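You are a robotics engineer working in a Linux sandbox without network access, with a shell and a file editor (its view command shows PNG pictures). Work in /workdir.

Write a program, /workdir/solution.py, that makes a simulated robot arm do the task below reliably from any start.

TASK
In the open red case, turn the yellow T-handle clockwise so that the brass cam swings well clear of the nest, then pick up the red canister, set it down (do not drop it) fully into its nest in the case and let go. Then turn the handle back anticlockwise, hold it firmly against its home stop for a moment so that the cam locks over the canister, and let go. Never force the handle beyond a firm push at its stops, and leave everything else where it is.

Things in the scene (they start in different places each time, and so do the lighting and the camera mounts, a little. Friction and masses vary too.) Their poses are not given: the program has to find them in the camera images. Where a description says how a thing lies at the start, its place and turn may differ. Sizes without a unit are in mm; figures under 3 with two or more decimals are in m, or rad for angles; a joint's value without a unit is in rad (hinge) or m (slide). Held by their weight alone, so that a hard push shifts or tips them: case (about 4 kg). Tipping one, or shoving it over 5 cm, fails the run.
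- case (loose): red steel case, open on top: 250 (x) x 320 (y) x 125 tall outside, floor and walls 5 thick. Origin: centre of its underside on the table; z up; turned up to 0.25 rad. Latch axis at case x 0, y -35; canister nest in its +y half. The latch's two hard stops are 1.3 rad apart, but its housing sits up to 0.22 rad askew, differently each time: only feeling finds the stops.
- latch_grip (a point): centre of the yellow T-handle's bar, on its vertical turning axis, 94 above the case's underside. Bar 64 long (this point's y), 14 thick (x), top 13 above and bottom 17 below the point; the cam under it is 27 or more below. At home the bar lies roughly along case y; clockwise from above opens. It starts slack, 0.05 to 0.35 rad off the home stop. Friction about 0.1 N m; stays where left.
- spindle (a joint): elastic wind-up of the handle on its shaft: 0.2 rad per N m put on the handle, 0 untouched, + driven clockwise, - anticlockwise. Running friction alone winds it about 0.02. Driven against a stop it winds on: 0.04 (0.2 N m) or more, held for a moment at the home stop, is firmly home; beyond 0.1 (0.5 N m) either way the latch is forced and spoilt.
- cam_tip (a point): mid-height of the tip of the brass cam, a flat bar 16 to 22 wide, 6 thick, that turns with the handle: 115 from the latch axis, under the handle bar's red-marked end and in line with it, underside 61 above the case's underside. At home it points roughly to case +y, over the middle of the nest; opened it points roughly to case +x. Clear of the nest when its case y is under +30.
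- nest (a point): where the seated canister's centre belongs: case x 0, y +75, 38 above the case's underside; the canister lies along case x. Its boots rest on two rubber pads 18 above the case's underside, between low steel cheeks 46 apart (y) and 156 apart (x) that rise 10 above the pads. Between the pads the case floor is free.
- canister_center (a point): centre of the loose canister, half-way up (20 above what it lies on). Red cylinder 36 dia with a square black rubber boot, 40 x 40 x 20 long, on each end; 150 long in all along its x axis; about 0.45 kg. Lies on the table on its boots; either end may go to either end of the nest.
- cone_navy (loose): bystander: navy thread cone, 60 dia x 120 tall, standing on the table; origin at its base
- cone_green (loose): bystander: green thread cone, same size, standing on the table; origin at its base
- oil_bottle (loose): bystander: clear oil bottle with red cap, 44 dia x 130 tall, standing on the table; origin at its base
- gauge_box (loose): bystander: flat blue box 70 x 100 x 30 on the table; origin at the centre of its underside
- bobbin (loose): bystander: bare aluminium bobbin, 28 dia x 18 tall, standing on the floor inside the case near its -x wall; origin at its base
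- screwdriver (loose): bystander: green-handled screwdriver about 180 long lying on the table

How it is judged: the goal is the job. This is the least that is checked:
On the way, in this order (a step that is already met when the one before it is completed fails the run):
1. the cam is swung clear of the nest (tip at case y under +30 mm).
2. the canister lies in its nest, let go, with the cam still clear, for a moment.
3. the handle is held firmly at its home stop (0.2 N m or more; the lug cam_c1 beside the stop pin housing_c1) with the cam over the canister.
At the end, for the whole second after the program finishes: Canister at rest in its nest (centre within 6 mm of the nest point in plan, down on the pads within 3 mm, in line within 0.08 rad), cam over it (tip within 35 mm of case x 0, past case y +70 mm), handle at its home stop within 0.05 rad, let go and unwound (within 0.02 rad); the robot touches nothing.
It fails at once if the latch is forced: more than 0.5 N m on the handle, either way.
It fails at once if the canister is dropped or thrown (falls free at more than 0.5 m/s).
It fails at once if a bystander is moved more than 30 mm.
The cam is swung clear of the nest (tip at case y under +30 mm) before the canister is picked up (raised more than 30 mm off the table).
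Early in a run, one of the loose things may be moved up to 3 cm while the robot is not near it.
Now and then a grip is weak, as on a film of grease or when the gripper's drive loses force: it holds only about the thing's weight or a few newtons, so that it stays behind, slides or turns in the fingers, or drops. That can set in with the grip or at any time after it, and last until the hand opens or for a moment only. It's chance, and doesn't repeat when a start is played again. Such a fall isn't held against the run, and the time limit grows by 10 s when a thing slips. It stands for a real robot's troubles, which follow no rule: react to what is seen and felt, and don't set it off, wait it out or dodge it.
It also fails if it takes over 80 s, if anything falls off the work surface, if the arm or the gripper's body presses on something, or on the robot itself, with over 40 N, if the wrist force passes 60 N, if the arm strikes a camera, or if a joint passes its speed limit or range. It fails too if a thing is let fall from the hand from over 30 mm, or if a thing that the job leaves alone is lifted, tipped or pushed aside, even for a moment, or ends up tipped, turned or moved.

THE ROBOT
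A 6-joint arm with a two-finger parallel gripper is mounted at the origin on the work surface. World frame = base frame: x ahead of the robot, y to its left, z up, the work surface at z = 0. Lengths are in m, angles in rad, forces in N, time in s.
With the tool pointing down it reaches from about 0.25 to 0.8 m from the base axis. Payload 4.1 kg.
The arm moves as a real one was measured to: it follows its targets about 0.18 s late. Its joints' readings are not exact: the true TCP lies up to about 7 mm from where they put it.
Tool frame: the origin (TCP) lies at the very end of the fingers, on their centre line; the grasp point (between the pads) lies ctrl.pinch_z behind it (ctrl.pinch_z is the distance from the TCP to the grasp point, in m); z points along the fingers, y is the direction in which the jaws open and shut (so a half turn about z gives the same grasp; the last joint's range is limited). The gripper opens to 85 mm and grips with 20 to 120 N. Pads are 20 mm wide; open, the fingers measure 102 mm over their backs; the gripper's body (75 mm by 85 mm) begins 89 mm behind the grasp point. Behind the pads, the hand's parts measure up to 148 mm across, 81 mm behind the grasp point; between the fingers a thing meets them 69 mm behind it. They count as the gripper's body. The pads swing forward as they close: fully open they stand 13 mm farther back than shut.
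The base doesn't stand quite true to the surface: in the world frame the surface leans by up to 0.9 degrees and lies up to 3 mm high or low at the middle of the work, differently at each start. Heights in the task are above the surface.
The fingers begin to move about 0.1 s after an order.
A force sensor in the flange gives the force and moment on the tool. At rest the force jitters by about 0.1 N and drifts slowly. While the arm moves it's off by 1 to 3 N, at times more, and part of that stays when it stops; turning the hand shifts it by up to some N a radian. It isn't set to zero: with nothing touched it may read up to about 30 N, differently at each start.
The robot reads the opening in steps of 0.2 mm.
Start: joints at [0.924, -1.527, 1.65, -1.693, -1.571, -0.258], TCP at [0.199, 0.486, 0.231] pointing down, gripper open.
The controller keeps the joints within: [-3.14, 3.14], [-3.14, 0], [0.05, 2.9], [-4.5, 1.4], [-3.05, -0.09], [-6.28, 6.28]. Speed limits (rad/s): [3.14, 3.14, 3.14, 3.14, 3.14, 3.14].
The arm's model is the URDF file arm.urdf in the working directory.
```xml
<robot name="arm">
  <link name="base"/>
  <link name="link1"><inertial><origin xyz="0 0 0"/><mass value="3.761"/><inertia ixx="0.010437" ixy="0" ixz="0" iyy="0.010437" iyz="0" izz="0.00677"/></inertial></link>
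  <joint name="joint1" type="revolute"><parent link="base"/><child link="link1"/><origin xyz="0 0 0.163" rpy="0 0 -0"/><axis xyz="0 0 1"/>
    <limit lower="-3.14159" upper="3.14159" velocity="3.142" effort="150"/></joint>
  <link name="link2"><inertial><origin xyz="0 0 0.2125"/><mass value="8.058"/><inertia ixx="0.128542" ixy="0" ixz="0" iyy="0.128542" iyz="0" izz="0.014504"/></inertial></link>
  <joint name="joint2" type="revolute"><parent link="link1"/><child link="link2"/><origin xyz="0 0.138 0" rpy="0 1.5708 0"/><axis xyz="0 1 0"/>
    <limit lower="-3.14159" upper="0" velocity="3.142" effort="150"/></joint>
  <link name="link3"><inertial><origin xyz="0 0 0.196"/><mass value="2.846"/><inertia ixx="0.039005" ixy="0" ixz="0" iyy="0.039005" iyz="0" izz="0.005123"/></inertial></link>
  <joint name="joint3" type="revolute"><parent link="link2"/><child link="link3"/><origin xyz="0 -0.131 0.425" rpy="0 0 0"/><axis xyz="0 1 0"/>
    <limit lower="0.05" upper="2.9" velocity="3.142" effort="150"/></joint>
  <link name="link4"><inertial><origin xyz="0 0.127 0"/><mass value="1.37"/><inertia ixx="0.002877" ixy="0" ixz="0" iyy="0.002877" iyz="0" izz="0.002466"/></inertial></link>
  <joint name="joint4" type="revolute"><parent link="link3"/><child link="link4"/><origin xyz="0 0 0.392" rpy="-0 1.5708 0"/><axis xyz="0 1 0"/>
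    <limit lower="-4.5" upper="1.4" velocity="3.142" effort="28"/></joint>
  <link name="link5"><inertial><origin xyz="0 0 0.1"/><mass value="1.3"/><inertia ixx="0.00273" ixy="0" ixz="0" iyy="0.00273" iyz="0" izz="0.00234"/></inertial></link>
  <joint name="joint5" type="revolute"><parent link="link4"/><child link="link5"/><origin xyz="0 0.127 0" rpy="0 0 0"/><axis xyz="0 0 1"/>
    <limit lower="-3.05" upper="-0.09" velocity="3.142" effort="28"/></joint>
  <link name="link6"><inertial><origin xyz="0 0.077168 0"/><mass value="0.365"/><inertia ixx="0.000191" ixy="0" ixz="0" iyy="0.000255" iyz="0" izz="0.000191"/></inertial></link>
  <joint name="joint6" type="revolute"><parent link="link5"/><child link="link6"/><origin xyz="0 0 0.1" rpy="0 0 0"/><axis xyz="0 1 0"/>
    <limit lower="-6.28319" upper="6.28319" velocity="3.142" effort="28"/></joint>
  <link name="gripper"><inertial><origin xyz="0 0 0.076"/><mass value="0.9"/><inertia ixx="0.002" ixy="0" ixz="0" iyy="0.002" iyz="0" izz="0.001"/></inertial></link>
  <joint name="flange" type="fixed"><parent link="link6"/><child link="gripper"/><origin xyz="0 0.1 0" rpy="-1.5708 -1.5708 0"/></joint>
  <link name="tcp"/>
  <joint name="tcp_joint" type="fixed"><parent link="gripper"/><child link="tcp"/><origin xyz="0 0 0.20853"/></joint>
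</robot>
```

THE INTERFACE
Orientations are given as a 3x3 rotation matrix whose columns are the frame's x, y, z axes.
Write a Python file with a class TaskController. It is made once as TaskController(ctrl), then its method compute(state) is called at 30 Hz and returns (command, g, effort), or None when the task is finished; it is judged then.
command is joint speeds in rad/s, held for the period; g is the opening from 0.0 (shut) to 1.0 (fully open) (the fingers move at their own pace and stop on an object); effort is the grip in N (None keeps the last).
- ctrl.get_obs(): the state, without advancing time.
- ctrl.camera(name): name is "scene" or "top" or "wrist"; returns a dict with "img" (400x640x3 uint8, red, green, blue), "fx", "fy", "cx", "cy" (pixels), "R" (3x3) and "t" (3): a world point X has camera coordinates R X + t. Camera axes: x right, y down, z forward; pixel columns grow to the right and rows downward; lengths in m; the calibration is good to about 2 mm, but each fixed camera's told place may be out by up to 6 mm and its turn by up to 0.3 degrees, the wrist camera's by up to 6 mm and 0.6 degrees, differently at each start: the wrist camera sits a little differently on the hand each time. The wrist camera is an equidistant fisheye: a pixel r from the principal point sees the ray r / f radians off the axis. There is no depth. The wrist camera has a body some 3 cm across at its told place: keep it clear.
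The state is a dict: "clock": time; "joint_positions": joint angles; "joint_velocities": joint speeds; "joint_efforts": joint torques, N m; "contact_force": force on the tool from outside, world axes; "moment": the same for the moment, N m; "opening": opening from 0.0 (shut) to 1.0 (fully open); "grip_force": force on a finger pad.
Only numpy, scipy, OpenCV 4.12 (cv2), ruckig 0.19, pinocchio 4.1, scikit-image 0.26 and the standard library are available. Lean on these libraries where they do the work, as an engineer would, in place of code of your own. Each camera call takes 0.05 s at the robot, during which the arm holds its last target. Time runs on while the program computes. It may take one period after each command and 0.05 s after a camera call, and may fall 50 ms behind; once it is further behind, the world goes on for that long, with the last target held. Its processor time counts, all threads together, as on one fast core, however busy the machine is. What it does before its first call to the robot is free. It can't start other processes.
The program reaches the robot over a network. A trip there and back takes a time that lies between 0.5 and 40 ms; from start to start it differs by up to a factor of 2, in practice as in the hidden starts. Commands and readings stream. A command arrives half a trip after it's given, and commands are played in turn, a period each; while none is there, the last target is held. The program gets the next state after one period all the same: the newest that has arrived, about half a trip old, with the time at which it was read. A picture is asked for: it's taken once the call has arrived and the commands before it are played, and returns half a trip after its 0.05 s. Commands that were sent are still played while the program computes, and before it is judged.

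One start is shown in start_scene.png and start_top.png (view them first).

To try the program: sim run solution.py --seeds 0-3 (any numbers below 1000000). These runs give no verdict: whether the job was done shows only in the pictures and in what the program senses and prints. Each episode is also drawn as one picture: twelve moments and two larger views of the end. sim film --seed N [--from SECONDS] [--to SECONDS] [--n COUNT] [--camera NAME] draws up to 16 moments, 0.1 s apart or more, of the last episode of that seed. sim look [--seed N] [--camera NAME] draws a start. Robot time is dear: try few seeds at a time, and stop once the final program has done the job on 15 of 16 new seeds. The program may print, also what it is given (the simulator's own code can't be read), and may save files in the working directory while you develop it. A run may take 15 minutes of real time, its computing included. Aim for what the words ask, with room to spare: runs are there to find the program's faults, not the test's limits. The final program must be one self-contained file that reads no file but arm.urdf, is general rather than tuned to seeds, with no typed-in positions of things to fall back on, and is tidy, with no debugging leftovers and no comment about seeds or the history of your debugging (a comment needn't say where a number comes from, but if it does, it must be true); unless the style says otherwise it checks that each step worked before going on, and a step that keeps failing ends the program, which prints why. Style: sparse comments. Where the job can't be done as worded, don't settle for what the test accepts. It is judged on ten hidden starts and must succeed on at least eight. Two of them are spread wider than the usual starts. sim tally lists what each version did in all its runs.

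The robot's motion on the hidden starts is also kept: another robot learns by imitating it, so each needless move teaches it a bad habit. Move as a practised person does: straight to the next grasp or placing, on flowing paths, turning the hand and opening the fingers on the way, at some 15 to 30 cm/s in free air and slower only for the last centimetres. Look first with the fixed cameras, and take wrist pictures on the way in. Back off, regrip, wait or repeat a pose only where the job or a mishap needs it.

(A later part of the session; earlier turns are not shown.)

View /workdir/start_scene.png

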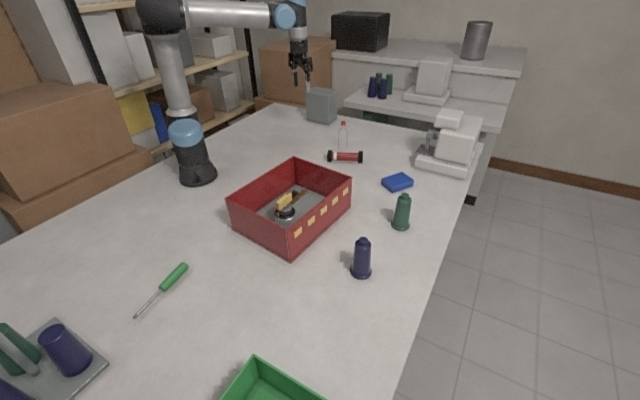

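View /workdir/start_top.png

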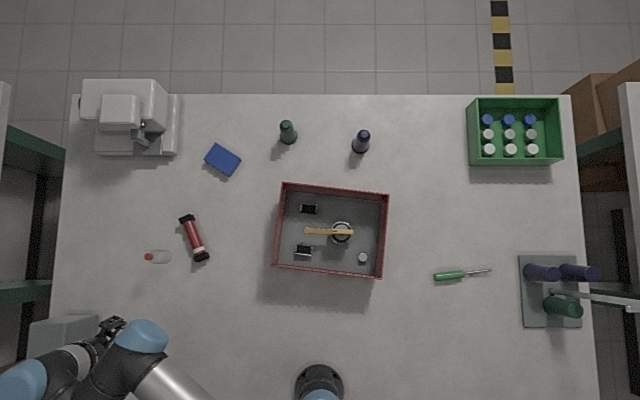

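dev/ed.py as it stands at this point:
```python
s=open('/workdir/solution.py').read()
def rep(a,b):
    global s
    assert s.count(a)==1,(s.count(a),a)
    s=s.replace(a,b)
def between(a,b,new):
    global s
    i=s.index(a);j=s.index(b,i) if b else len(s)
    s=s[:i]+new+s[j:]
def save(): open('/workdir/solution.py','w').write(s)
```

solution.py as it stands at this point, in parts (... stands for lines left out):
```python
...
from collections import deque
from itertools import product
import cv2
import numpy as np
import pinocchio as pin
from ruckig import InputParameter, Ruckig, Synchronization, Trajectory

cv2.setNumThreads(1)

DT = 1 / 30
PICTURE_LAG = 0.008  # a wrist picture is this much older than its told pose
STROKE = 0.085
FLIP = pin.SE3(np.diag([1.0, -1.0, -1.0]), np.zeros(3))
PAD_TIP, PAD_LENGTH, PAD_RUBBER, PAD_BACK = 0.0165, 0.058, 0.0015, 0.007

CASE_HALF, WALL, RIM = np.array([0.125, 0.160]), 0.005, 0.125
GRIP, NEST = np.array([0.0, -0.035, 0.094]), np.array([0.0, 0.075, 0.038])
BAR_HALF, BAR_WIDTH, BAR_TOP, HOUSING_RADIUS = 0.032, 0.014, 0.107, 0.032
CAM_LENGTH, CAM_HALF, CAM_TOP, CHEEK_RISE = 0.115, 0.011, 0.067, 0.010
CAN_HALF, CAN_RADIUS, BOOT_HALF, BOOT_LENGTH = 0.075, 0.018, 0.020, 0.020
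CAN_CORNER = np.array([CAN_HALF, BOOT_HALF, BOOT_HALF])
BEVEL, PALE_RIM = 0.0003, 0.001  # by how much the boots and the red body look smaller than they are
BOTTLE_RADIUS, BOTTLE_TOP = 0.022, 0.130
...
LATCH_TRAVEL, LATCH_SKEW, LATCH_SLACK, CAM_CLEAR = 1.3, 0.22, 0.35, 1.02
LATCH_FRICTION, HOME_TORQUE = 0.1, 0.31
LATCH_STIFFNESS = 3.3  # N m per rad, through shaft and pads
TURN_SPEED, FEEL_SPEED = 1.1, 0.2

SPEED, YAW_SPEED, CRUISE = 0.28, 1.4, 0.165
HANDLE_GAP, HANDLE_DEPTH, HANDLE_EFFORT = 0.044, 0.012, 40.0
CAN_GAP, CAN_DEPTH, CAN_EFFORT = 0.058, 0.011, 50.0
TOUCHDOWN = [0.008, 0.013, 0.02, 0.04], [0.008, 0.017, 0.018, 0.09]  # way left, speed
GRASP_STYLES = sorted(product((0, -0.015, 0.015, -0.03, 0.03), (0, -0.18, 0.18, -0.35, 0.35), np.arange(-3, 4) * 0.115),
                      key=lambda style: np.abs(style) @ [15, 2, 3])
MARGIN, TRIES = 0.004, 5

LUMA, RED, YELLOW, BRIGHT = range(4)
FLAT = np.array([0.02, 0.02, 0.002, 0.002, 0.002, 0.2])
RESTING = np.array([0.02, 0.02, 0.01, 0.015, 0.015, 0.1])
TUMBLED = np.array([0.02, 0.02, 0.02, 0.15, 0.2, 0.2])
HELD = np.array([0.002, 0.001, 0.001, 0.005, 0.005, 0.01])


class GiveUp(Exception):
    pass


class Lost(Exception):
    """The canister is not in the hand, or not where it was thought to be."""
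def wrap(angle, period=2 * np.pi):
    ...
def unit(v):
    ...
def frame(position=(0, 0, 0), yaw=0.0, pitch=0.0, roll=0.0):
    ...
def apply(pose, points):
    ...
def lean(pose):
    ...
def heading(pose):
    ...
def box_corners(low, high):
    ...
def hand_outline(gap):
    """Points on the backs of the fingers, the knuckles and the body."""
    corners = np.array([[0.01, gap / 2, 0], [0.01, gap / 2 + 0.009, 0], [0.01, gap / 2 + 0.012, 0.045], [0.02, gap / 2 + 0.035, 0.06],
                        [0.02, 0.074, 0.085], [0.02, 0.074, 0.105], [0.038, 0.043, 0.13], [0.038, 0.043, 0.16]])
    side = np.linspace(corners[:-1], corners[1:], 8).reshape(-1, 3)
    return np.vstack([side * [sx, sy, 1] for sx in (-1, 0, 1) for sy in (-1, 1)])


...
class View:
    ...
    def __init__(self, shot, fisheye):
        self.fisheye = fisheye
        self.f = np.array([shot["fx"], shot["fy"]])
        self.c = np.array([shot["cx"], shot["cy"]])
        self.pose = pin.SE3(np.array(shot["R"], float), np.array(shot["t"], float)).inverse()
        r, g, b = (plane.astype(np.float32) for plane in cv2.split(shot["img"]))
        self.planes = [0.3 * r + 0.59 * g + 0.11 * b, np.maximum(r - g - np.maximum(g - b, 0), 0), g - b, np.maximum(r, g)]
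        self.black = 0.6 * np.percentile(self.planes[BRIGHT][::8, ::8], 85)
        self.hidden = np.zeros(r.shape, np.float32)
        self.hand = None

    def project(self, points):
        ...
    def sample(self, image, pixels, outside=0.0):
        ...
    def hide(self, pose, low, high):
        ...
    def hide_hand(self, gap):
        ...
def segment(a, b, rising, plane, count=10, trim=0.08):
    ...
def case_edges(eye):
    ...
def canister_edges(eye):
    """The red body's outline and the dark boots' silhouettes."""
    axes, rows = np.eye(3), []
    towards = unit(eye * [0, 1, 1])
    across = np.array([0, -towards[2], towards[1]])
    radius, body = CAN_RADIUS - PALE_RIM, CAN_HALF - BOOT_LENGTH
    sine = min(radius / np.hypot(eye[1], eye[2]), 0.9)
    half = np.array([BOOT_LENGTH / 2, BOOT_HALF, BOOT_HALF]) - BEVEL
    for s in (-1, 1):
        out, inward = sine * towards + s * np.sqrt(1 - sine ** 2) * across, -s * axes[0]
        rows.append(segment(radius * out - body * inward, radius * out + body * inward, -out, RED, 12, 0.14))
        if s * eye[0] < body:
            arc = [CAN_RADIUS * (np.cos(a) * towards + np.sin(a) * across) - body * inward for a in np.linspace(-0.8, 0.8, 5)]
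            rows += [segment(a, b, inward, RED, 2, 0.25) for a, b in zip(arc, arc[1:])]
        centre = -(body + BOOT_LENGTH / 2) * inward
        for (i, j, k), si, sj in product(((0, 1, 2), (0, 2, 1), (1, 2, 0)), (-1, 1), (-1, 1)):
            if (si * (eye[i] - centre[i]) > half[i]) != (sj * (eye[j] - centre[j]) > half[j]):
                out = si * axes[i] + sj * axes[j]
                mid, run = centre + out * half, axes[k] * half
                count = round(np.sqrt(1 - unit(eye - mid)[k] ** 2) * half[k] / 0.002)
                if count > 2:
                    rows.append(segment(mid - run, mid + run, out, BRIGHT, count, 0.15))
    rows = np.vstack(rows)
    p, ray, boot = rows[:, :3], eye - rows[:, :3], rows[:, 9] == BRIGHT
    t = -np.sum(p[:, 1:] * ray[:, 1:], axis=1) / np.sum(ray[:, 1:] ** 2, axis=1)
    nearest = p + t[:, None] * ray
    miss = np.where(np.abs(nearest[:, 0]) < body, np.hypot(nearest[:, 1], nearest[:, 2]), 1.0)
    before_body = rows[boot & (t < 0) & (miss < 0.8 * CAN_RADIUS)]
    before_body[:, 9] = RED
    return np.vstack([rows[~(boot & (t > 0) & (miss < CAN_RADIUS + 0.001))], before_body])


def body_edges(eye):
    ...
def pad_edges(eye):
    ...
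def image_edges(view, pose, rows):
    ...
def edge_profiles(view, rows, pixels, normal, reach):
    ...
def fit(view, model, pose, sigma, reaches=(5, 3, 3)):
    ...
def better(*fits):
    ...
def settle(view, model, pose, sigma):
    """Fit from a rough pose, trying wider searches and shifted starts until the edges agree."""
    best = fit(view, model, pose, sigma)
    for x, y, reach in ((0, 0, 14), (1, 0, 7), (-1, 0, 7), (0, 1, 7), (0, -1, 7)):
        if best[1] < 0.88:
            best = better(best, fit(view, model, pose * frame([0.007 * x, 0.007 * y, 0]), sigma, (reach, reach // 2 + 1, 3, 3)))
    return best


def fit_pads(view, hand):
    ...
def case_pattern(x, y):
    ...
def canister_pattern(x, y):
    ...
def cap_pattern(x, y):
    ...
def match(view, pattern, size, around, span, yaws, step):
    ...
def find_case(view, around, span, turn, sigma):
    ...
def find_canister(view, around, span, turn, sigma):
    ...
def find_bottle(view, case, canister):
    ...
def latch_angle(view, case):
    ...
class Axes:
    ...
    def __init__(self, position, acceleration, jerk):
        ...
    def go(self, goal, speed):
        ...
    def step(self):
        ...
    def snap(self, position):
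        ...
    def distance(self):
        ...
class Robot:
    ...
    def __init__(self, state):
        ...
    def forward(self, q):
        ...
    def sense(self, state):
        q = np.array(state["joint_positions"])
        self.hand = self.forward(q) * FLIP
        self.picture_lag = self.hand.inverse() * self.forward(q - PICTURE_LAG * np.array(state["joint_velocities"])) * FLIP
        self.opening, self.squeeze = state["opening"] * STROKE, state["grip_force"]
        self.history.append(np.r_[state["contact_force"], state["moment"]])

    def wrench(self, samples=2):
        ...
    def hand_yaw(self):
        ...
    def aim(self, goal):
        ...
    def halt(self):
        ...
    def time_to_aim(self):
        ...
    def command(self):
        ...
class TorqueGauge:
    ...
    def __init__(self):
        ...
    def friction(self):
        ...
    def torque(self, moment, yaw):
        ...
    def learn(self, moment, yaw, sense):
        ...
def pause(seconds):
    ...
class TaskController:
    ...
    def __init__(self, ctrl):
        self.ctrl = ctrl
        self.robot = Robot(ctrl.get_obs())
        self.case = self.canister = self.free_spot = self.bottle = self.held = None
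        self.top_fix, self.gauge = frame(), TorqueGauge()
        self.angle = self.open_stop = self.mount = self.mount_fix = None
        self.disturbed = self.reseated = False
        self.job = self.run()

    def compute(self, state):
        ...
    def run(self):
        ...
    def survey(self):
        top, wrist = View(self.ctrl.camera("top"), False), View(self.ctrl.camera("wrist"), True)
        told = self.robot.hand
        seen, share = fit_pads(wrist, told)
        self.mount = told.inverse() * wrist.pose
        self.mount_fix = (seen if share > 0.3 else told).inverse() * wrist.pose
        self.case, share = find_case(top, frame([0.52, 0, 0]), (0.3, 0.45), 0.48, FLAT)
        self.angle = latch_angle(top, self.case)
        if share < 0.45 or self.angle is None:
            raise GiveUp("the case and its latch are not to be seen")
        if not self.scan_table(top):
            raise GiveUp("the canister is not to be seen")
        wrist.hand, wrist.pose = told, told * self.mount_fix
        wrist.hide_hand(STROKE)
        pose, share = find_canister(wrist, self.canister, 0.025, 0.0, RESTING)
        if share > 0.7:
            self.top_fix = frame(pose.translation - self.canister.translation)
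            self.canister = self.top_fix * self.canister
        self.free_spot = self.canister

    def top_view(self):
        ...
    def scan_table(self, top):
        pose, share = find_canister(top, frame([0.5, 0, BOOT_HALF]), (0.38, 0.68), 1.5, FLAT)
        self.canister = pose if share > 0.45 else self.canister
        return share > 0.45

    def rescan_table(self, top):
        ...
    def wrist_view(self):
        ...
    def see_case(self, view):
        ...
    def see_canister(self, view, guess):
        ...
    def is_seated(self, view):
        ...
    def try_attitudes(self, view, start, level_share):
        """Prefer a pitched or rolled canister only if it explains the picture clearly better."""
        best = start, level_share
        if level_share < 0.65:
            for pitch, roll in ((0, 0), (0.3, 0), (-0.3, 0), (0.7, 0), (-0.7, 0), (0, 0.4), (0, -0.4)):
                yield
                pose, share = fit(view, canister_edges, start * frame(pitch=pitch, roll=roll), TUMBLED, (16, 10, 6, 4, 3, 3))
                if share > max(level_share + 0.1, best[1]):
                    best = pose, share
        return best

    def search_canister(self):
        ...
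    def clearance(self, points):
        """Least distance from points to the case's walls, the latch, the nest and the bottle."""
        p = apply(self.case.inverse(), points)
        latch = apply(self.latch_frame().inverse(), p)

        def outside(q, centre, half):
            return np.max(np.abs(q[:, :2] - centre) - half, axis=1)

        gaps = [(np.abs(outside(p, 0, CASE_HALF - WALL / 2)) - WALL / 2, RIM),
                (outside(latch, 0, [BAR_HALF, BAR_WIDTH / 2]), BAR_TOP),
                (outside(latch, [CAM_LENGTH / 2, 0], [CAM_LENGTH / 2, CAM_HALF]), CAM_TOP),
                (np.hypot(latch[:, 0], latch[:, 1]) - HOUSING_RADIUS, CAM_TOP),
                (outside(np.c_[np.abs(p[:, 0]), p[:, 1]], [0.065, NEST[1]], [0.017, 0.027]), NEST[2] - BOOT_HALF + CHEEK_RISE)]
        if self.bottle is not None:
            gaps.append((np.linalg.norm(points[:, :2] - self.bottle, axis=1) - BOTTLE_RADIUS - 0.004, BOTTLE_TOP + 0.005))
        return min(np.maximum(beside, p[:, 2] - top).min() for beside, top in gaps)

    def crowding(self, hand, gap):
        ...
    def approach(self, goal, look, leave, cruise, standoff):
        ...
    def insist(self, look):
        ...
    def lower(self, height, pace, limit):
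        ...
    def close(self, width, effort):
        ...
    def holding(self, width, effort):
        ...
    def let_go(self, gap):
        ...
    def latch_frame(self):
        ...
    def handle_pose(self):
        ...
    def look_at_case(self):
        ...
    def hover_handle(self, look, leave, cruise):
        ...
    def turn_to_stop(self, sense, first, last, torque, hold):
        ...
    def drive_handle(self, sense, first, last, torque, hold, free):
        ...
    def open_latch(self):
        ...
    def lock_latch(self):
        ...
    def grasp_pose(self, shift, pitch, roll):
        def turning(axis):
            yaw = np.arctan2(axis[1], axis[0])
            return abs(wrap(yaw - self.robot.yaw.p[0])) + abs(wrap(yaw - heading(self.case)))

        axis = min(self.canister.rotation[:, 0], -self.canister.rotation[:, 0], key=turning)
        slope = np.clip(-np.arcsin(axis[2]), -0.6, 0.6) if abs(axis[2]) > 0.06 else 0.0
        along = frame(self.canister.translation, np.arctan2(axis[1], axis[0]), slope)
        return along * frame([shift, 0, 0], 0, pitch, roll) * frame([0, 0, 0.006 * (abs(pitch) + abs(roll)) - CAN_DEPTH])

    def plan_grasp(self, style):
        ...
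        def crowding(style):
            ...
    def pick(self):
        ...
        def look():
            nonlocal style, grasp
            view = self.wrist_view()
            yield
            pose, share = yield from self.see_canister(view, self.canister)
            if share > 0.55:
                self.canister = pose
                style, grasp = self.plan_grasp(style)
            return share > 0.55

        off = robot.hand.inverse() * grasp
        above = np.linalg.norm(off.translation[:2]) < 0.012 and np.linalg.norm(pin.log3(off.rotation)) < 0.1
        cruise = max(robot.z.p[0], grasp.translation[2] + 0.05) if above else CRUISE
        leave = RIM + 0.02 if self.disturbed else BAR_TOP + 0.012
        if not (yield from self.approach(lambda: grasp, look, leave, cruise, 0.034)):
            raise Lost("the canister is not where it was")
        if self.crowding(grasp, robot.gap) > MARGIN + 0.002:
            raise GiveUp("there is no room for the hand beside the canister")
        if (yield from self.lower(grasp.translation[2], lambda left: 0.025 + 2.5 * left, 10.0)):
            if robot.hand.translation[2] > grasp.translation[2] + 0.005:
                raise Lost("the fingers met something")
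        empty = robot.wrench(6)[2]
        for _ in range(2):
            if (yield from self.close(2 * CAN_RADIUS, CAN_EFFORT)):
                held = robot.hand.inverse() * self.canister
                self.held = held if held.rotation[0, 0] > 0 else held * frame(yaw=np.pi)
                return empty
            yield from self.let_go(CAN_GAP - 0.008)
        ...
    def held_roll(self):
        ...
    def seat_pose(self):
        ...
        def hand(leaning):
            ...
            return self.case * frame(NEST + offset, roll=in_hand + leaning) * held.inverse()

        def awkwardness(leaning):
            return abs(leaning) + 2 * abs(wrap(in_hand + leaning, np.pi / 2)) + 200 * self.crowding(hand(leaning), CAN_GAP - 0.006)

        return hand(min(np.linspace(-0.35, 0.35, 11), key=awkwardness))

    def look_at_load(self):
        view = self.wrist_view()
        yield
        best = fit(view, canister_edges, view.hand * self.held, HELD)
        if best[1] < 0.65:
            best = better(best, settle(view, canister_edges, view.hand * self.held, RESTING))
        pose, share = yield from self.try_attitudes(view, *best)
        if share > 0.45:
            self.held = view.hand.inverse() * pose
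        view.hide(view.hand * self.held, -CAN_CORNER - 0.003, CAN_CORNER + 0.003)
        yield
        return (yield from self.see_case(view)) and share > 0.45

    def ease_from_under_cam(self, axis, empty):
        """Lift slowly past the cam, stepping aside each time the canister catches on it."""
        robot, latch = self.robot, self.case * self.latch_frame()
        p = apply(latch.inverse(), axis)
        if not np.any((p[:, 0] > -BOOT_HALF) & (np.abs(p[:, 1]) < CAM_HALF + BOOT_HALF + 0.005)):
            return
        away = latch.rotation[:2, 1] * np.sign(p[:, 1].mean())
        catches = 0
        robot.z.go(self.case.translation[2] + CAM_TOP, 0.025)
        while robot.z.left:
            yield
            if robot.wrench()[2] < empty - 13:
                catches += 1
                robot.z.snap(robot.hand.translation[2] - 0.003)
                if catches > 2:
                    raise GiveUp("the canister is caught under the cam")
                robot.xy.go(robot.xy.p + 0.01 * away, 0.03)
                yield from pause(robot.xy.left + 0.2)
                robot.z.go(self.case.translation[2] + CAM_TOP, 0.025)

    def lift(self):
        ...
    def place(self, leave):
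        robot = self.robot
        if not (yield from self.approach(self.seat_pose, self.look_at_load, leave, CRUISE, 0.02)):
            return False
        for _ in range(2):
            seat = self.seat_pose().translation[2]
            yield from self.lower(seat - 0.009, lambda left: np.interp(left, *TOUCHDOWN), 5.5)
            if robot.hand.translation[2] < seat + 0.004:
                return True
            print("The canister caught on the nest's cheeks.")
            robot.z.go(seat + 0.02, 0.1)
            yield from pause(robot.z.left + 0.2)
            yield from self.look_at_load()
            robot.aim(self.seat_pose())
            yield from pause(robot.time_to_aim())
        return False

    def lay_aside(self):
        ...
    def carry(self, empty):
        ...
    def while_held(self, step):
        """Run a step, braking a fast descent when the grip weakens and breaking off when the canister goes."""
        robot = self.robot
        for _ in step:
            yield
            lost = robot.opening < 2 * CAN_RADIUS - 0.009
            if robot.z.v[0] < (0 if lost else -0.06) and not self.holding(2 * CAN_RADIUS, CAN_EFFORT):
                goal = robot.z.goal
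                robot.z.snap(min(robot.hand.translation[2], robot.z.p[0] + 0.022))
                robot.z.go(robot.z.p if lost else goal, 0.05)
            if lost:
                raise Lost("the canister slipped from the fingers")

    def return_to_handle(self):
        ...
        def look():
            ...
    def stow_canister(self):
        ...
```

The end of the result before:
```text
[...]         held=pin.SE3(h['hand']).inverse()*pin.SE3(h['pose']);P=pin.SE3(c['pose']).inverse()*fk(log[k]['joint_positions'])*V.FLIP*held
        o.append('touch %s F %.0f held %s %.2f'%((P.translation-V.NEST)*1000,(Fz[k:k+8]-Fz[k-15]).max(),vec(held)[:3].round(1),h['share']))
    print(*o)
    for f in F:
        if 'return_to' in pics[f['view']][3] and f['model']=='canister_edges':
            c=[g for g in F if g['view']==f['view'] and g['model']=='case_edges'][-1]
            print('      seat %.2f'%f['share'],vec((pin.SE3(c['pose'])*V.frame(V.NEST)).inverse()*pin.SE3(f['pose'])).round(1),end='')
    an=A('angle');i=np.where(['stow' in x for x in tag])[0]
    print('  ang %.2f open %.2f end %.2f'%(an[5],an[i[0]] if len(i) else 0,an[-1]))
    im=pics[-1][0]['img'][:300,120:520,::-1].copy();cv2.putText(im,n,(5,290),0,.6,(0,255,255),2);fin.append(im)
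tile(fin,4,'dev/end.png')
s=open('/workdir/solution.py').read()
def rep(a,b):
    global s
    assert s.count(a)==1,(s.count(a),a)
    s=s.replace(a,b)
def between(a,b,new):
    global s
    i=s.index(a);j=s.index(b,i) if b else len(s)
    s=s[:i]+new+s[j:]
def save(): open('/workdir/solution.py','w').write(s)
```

```bash
cd /workdir/dev && cp ../solution.py backup_before_final.py && python - <<'E'
from ed import *
between("    def look_at_load(self):","    def ease_from_under_cam",'''    def measure_load(self, view):
        """Where the canister lies in the hand. A good earlier measurement stands while the picture agrees with it."""
        expected = view.hand * self.held
        if self.load_measured and fit(view, canister_edges, expected, FIXED, (3,))[1] > 0.47:
            return True
        pose, share = fit(view, canister_edges, expected, HELD)
        if share < 0.6:
            yield
            shifted = yield from self.try_attitudes(view, *settle(view, canister_edges, expected, RESTING))
            if shifted[1] > share + 0.15:
                pose, share = shifted
        if share > 0.45:
            self.held = view.hand.inverse() * pose
        self.load_measured = share > 0.65
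        return share > 0.45

    def look_at_load(self):
        view = self.wrist_view()
        yield
        seen = yield from self.measure_load(view)
        view.hide(view.hand * self.held, -CAN_CORNER - 0.003, CAN_CORNER + 0.003)
        yield
        return (yield from self.see_case(view)) and seen

''')
rep("HELD = np.array([0.002, 0.001, 0.001, 0.005, 0.005, 0.01])\n","HELD = np.array([0.002, 0.001, 0.001, 0.005, 0.005, 0.01])\nFIXED = np.full(6, 1e-5)\n")
rep("LUMA, RED, YELLOW, BRIGHT = range(4)\n","LUMA, RED, YELLOW, BRIGHT = range(4)\n# How far a fit may stray from its start, in position and in rotation.\n")
rep("self.disturbed = self.reseated = False","self.disturbed = self.reseated = self.load_measured = False")
rep("""held * frame(yaw=np.pi)
                return empty""","""held * frame(yaw=np.pi)
                self.load_measured = False
                return empty""")
rep("""            print("The canister caught on the nest's cheeks.")
""","""            print("The canister caught on the nest's cheeks.")
            self.load_measured = False
""")
rep("""            if robot.z.v[0] < (0 if lost else -0.06) and not self.holding(2 * CAN_RADIUS, CAN_EFFORT):
""","""            weak = not self.holding(2 * CAN_RADIUS, CAN_EFFORT)
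            self.load_measured &= not weak
            if weak and robot.z.v[0] < (0 if lost else -0.06):
""")
save()
E
cd ..; awk 'length>120{print FILENAME": "FNR": "length}' solution.py; python -m pyflakes solution.py 2>&1 | head; for w in $(grep -oE '\b[A-Z][A-Z_]{2,}\b' solution.py | sort -u); do c=$(grep -ow $w solution.py | wc -l); [ $c -lt 2 ] && echo unused $w; done; for w in $(grep -oP 'def \K\w+' solution.py | sort -u); do c=$(grep -ow $w solution.py | wc -l); [ $c -lt 2 ] && echo unused $w; done
```

```text
solution.py: 97: 134
solution.py: 114: 123
solution.py: 178: 126
solution.py: 282: 128
solution.py: 423: 123
solution.py: 610: 125
solution.py: 658: 127
solution.py: 660: 122
solution.py: 856: 121
solution.py: 924: 131
unused INTER_LINEAR
unused TM_CCORR
unused compute
```

```bash
cd /workdir/dev && python - <<'E'
from ed import *
rep('''    corners = np.array([[0.01, gap / 2, 0], [0.01, gap / 2 + 0.009, 0], [0.01, gap / 2 + 0.012, 0.045], [0.02, gap / 2 + 0.035, 0.06],
                        [0.02, 0.074, 0.085], [0.02, 0.074, 0.105], [0.038, 0.043, 0.13], [0.038, 0.043, 0.16]])
''','''    y = gap / 2
    corners = np.array([[0.01, y, 0], [0.01, y + 0.009, 0], [0.01, y + 0.012, 0.045], [0.02, y + 0.035, 0.06],
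                        [0.02, 0.074, 0.085], [0.02, 0.074, 0.105], [0.038, 0.043, 0.13], [0.038, 0.043, 0.16]])
''')
rep('''        self.planes = [0.3 * r + 0.59 * g + 0.11 * b, np.maximum(r - g - np.maximum(g - b, 0), 0), g - b, np.maximum(r, g)]
''','''        redness = np.maximum(r - g - np.maximum(g - b, 0), 0)
        self.planes = [0.3 * r + 0.59 * g + 0.11 * b, redness, g - b, np.maximum(r, g)]
''')
rep('''            arc = [CAN_RADIUS * (np.cos(a) * towards + np.sin(a) * across) - body * inward for a in np.linspace(-0.8, 0.8, 5)]
''','''            arc = [CAN_RADIUS * (np.cos(a) * towards + np.sin(a) * across) - body * inward
                   for a in np.linspace(-0.8, 0.8, 5)]
''')
rep('''            best = better(best, fit(view, model, pose * frame([0.007 * x, 0.007 * y, 0]), sigma, (reach, reach // 2 + 1, 3, 3)))
''','''            start = pose * frame([0.007 * x, 0.007 * y, 0])
            best = better(best, fit(view, model, start, sigma, (reach, reach // 2 + 1, 3, 3)))
''')
rep('''        self.picture_lag = self.hand.inverse() * self.forward(q - PICTURE_LAG * np.array(state["joint_velocities"])) * FLIP
''','''        earlier = self.forward(q - PICTURE_LAG * np.array(state["joint_velocities"])) * FLIP
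        self.picture_lag = self.hand.inverse() * earlier
''')
rep('''                pose, share = fit(view, canister_edges, start * frame(pitch=pitch, roll=roll), TUMBLED, (16, 10, 6, 4, 3, 3))
''','''                tumbled = start * frame(pitch=pitch, roll=roll)
                pose, share = fit(view, canister_edges, tumbled, TUMBLED, (16, 10, 6, 4, 3, 3))
''')
rep('''        latch = apply(self.latch_frame().inverse(), p)

''','''        latch, mirrored = apply(self.latch_frame().inverse(), p), np.c_[np.abs(p[:, 0]), p[:, 1]]

''')
rep('''outside(np.c_[np.abs(p[:, 0]), p[:, 1]], [0.065''','''outside(mirrored, [0.065''')
rep('''            gaps.append((np.linalg.norm(points[:, :2] - self.bottle, axis=1) - BOTTLE_RADIUS - 0.004, BOTTLE_TOP + 0.005))
''','''            from_bottle = np.linalg.norm(points[:, :2] - self.bottle, axis=1) - BOTTLE_RADIUS
            gaps.append((from_bottle - 0.004, BOTTLE_TOP + 0.005))
''')
rep('''        return along * frame([shift, 0, 0], 0, pitch, roll) * frame([0, 0, 0.006 * (abs(pitch) + abs(roll)) - CAN_DEPTH])
''','''        depth = CAN_DEPTH - 0.006 * (abs(pitch) + abs(roll))
        return along * frame([shift, 0, 0], 0, pitch, roll) * frame([0, 0, -depth])
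''')
rep('''            return abs(leaning) + 2 * abs(wrap(in_hand + leaning, np.pi / 2)) + 200 * self.crowding(hand(leaning), CAN_GAP - 0.006)
''','''            askew = abs(wrap(in_hand + leaning, np.pi / 2))
            return abs(leaning) + 2 * askew + 200 * self.crowding(hand(leaning), CAN_GAP - 0.006)
''')
rep("frame([0.52, 0, 0]), (0.3, 0.45)","frame([MID_REACH, 0, 0]), (0.3, 0.45)")
rep("frame([0.5, 0, BOOT_HALF]), (0.38, 0.68)","frame([MID_REACH, 0, BOOT_HALF]), (0.4, 0.68)")
rep("STROKE = 0.085\n","STROKE, MID_REACH = 0.085, 0.52\n")
rep('''GRASP_STYLES = sorted(product((0, -0.015, 0.015, -0.03, 0.03), (0, -0.18, 0.18, -0.35, 0.35), np.arange(-3, 4) * 0.115),
                      key=lambda style: np.abs(style) @ [15, 2, 3])
''','''SHIFTS, PITCHES, ROLLS = (0, -0.015, 0.015, -0.03, 0.03), (0, -0.18, 0.18, -0.35, 0.35), np.arange(-3, 4) * 0.115
GRASP_STYLES = sorted(product(SHIFTS, PITCHES, ROLLS), key=lambda style: np.abs(style) @ [15, 2, 3])
''')
save()
E
cd ..; awk 'length>120{print FNR": "length}' solution.py; sim look --seed 200 --camera top; ls pics | tail -5
```

```text
picture: /workdir/pics/look_2.png
film_63_37.png
look_1.png
look_2.png
part_0_2.png
part_1_0.png
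```

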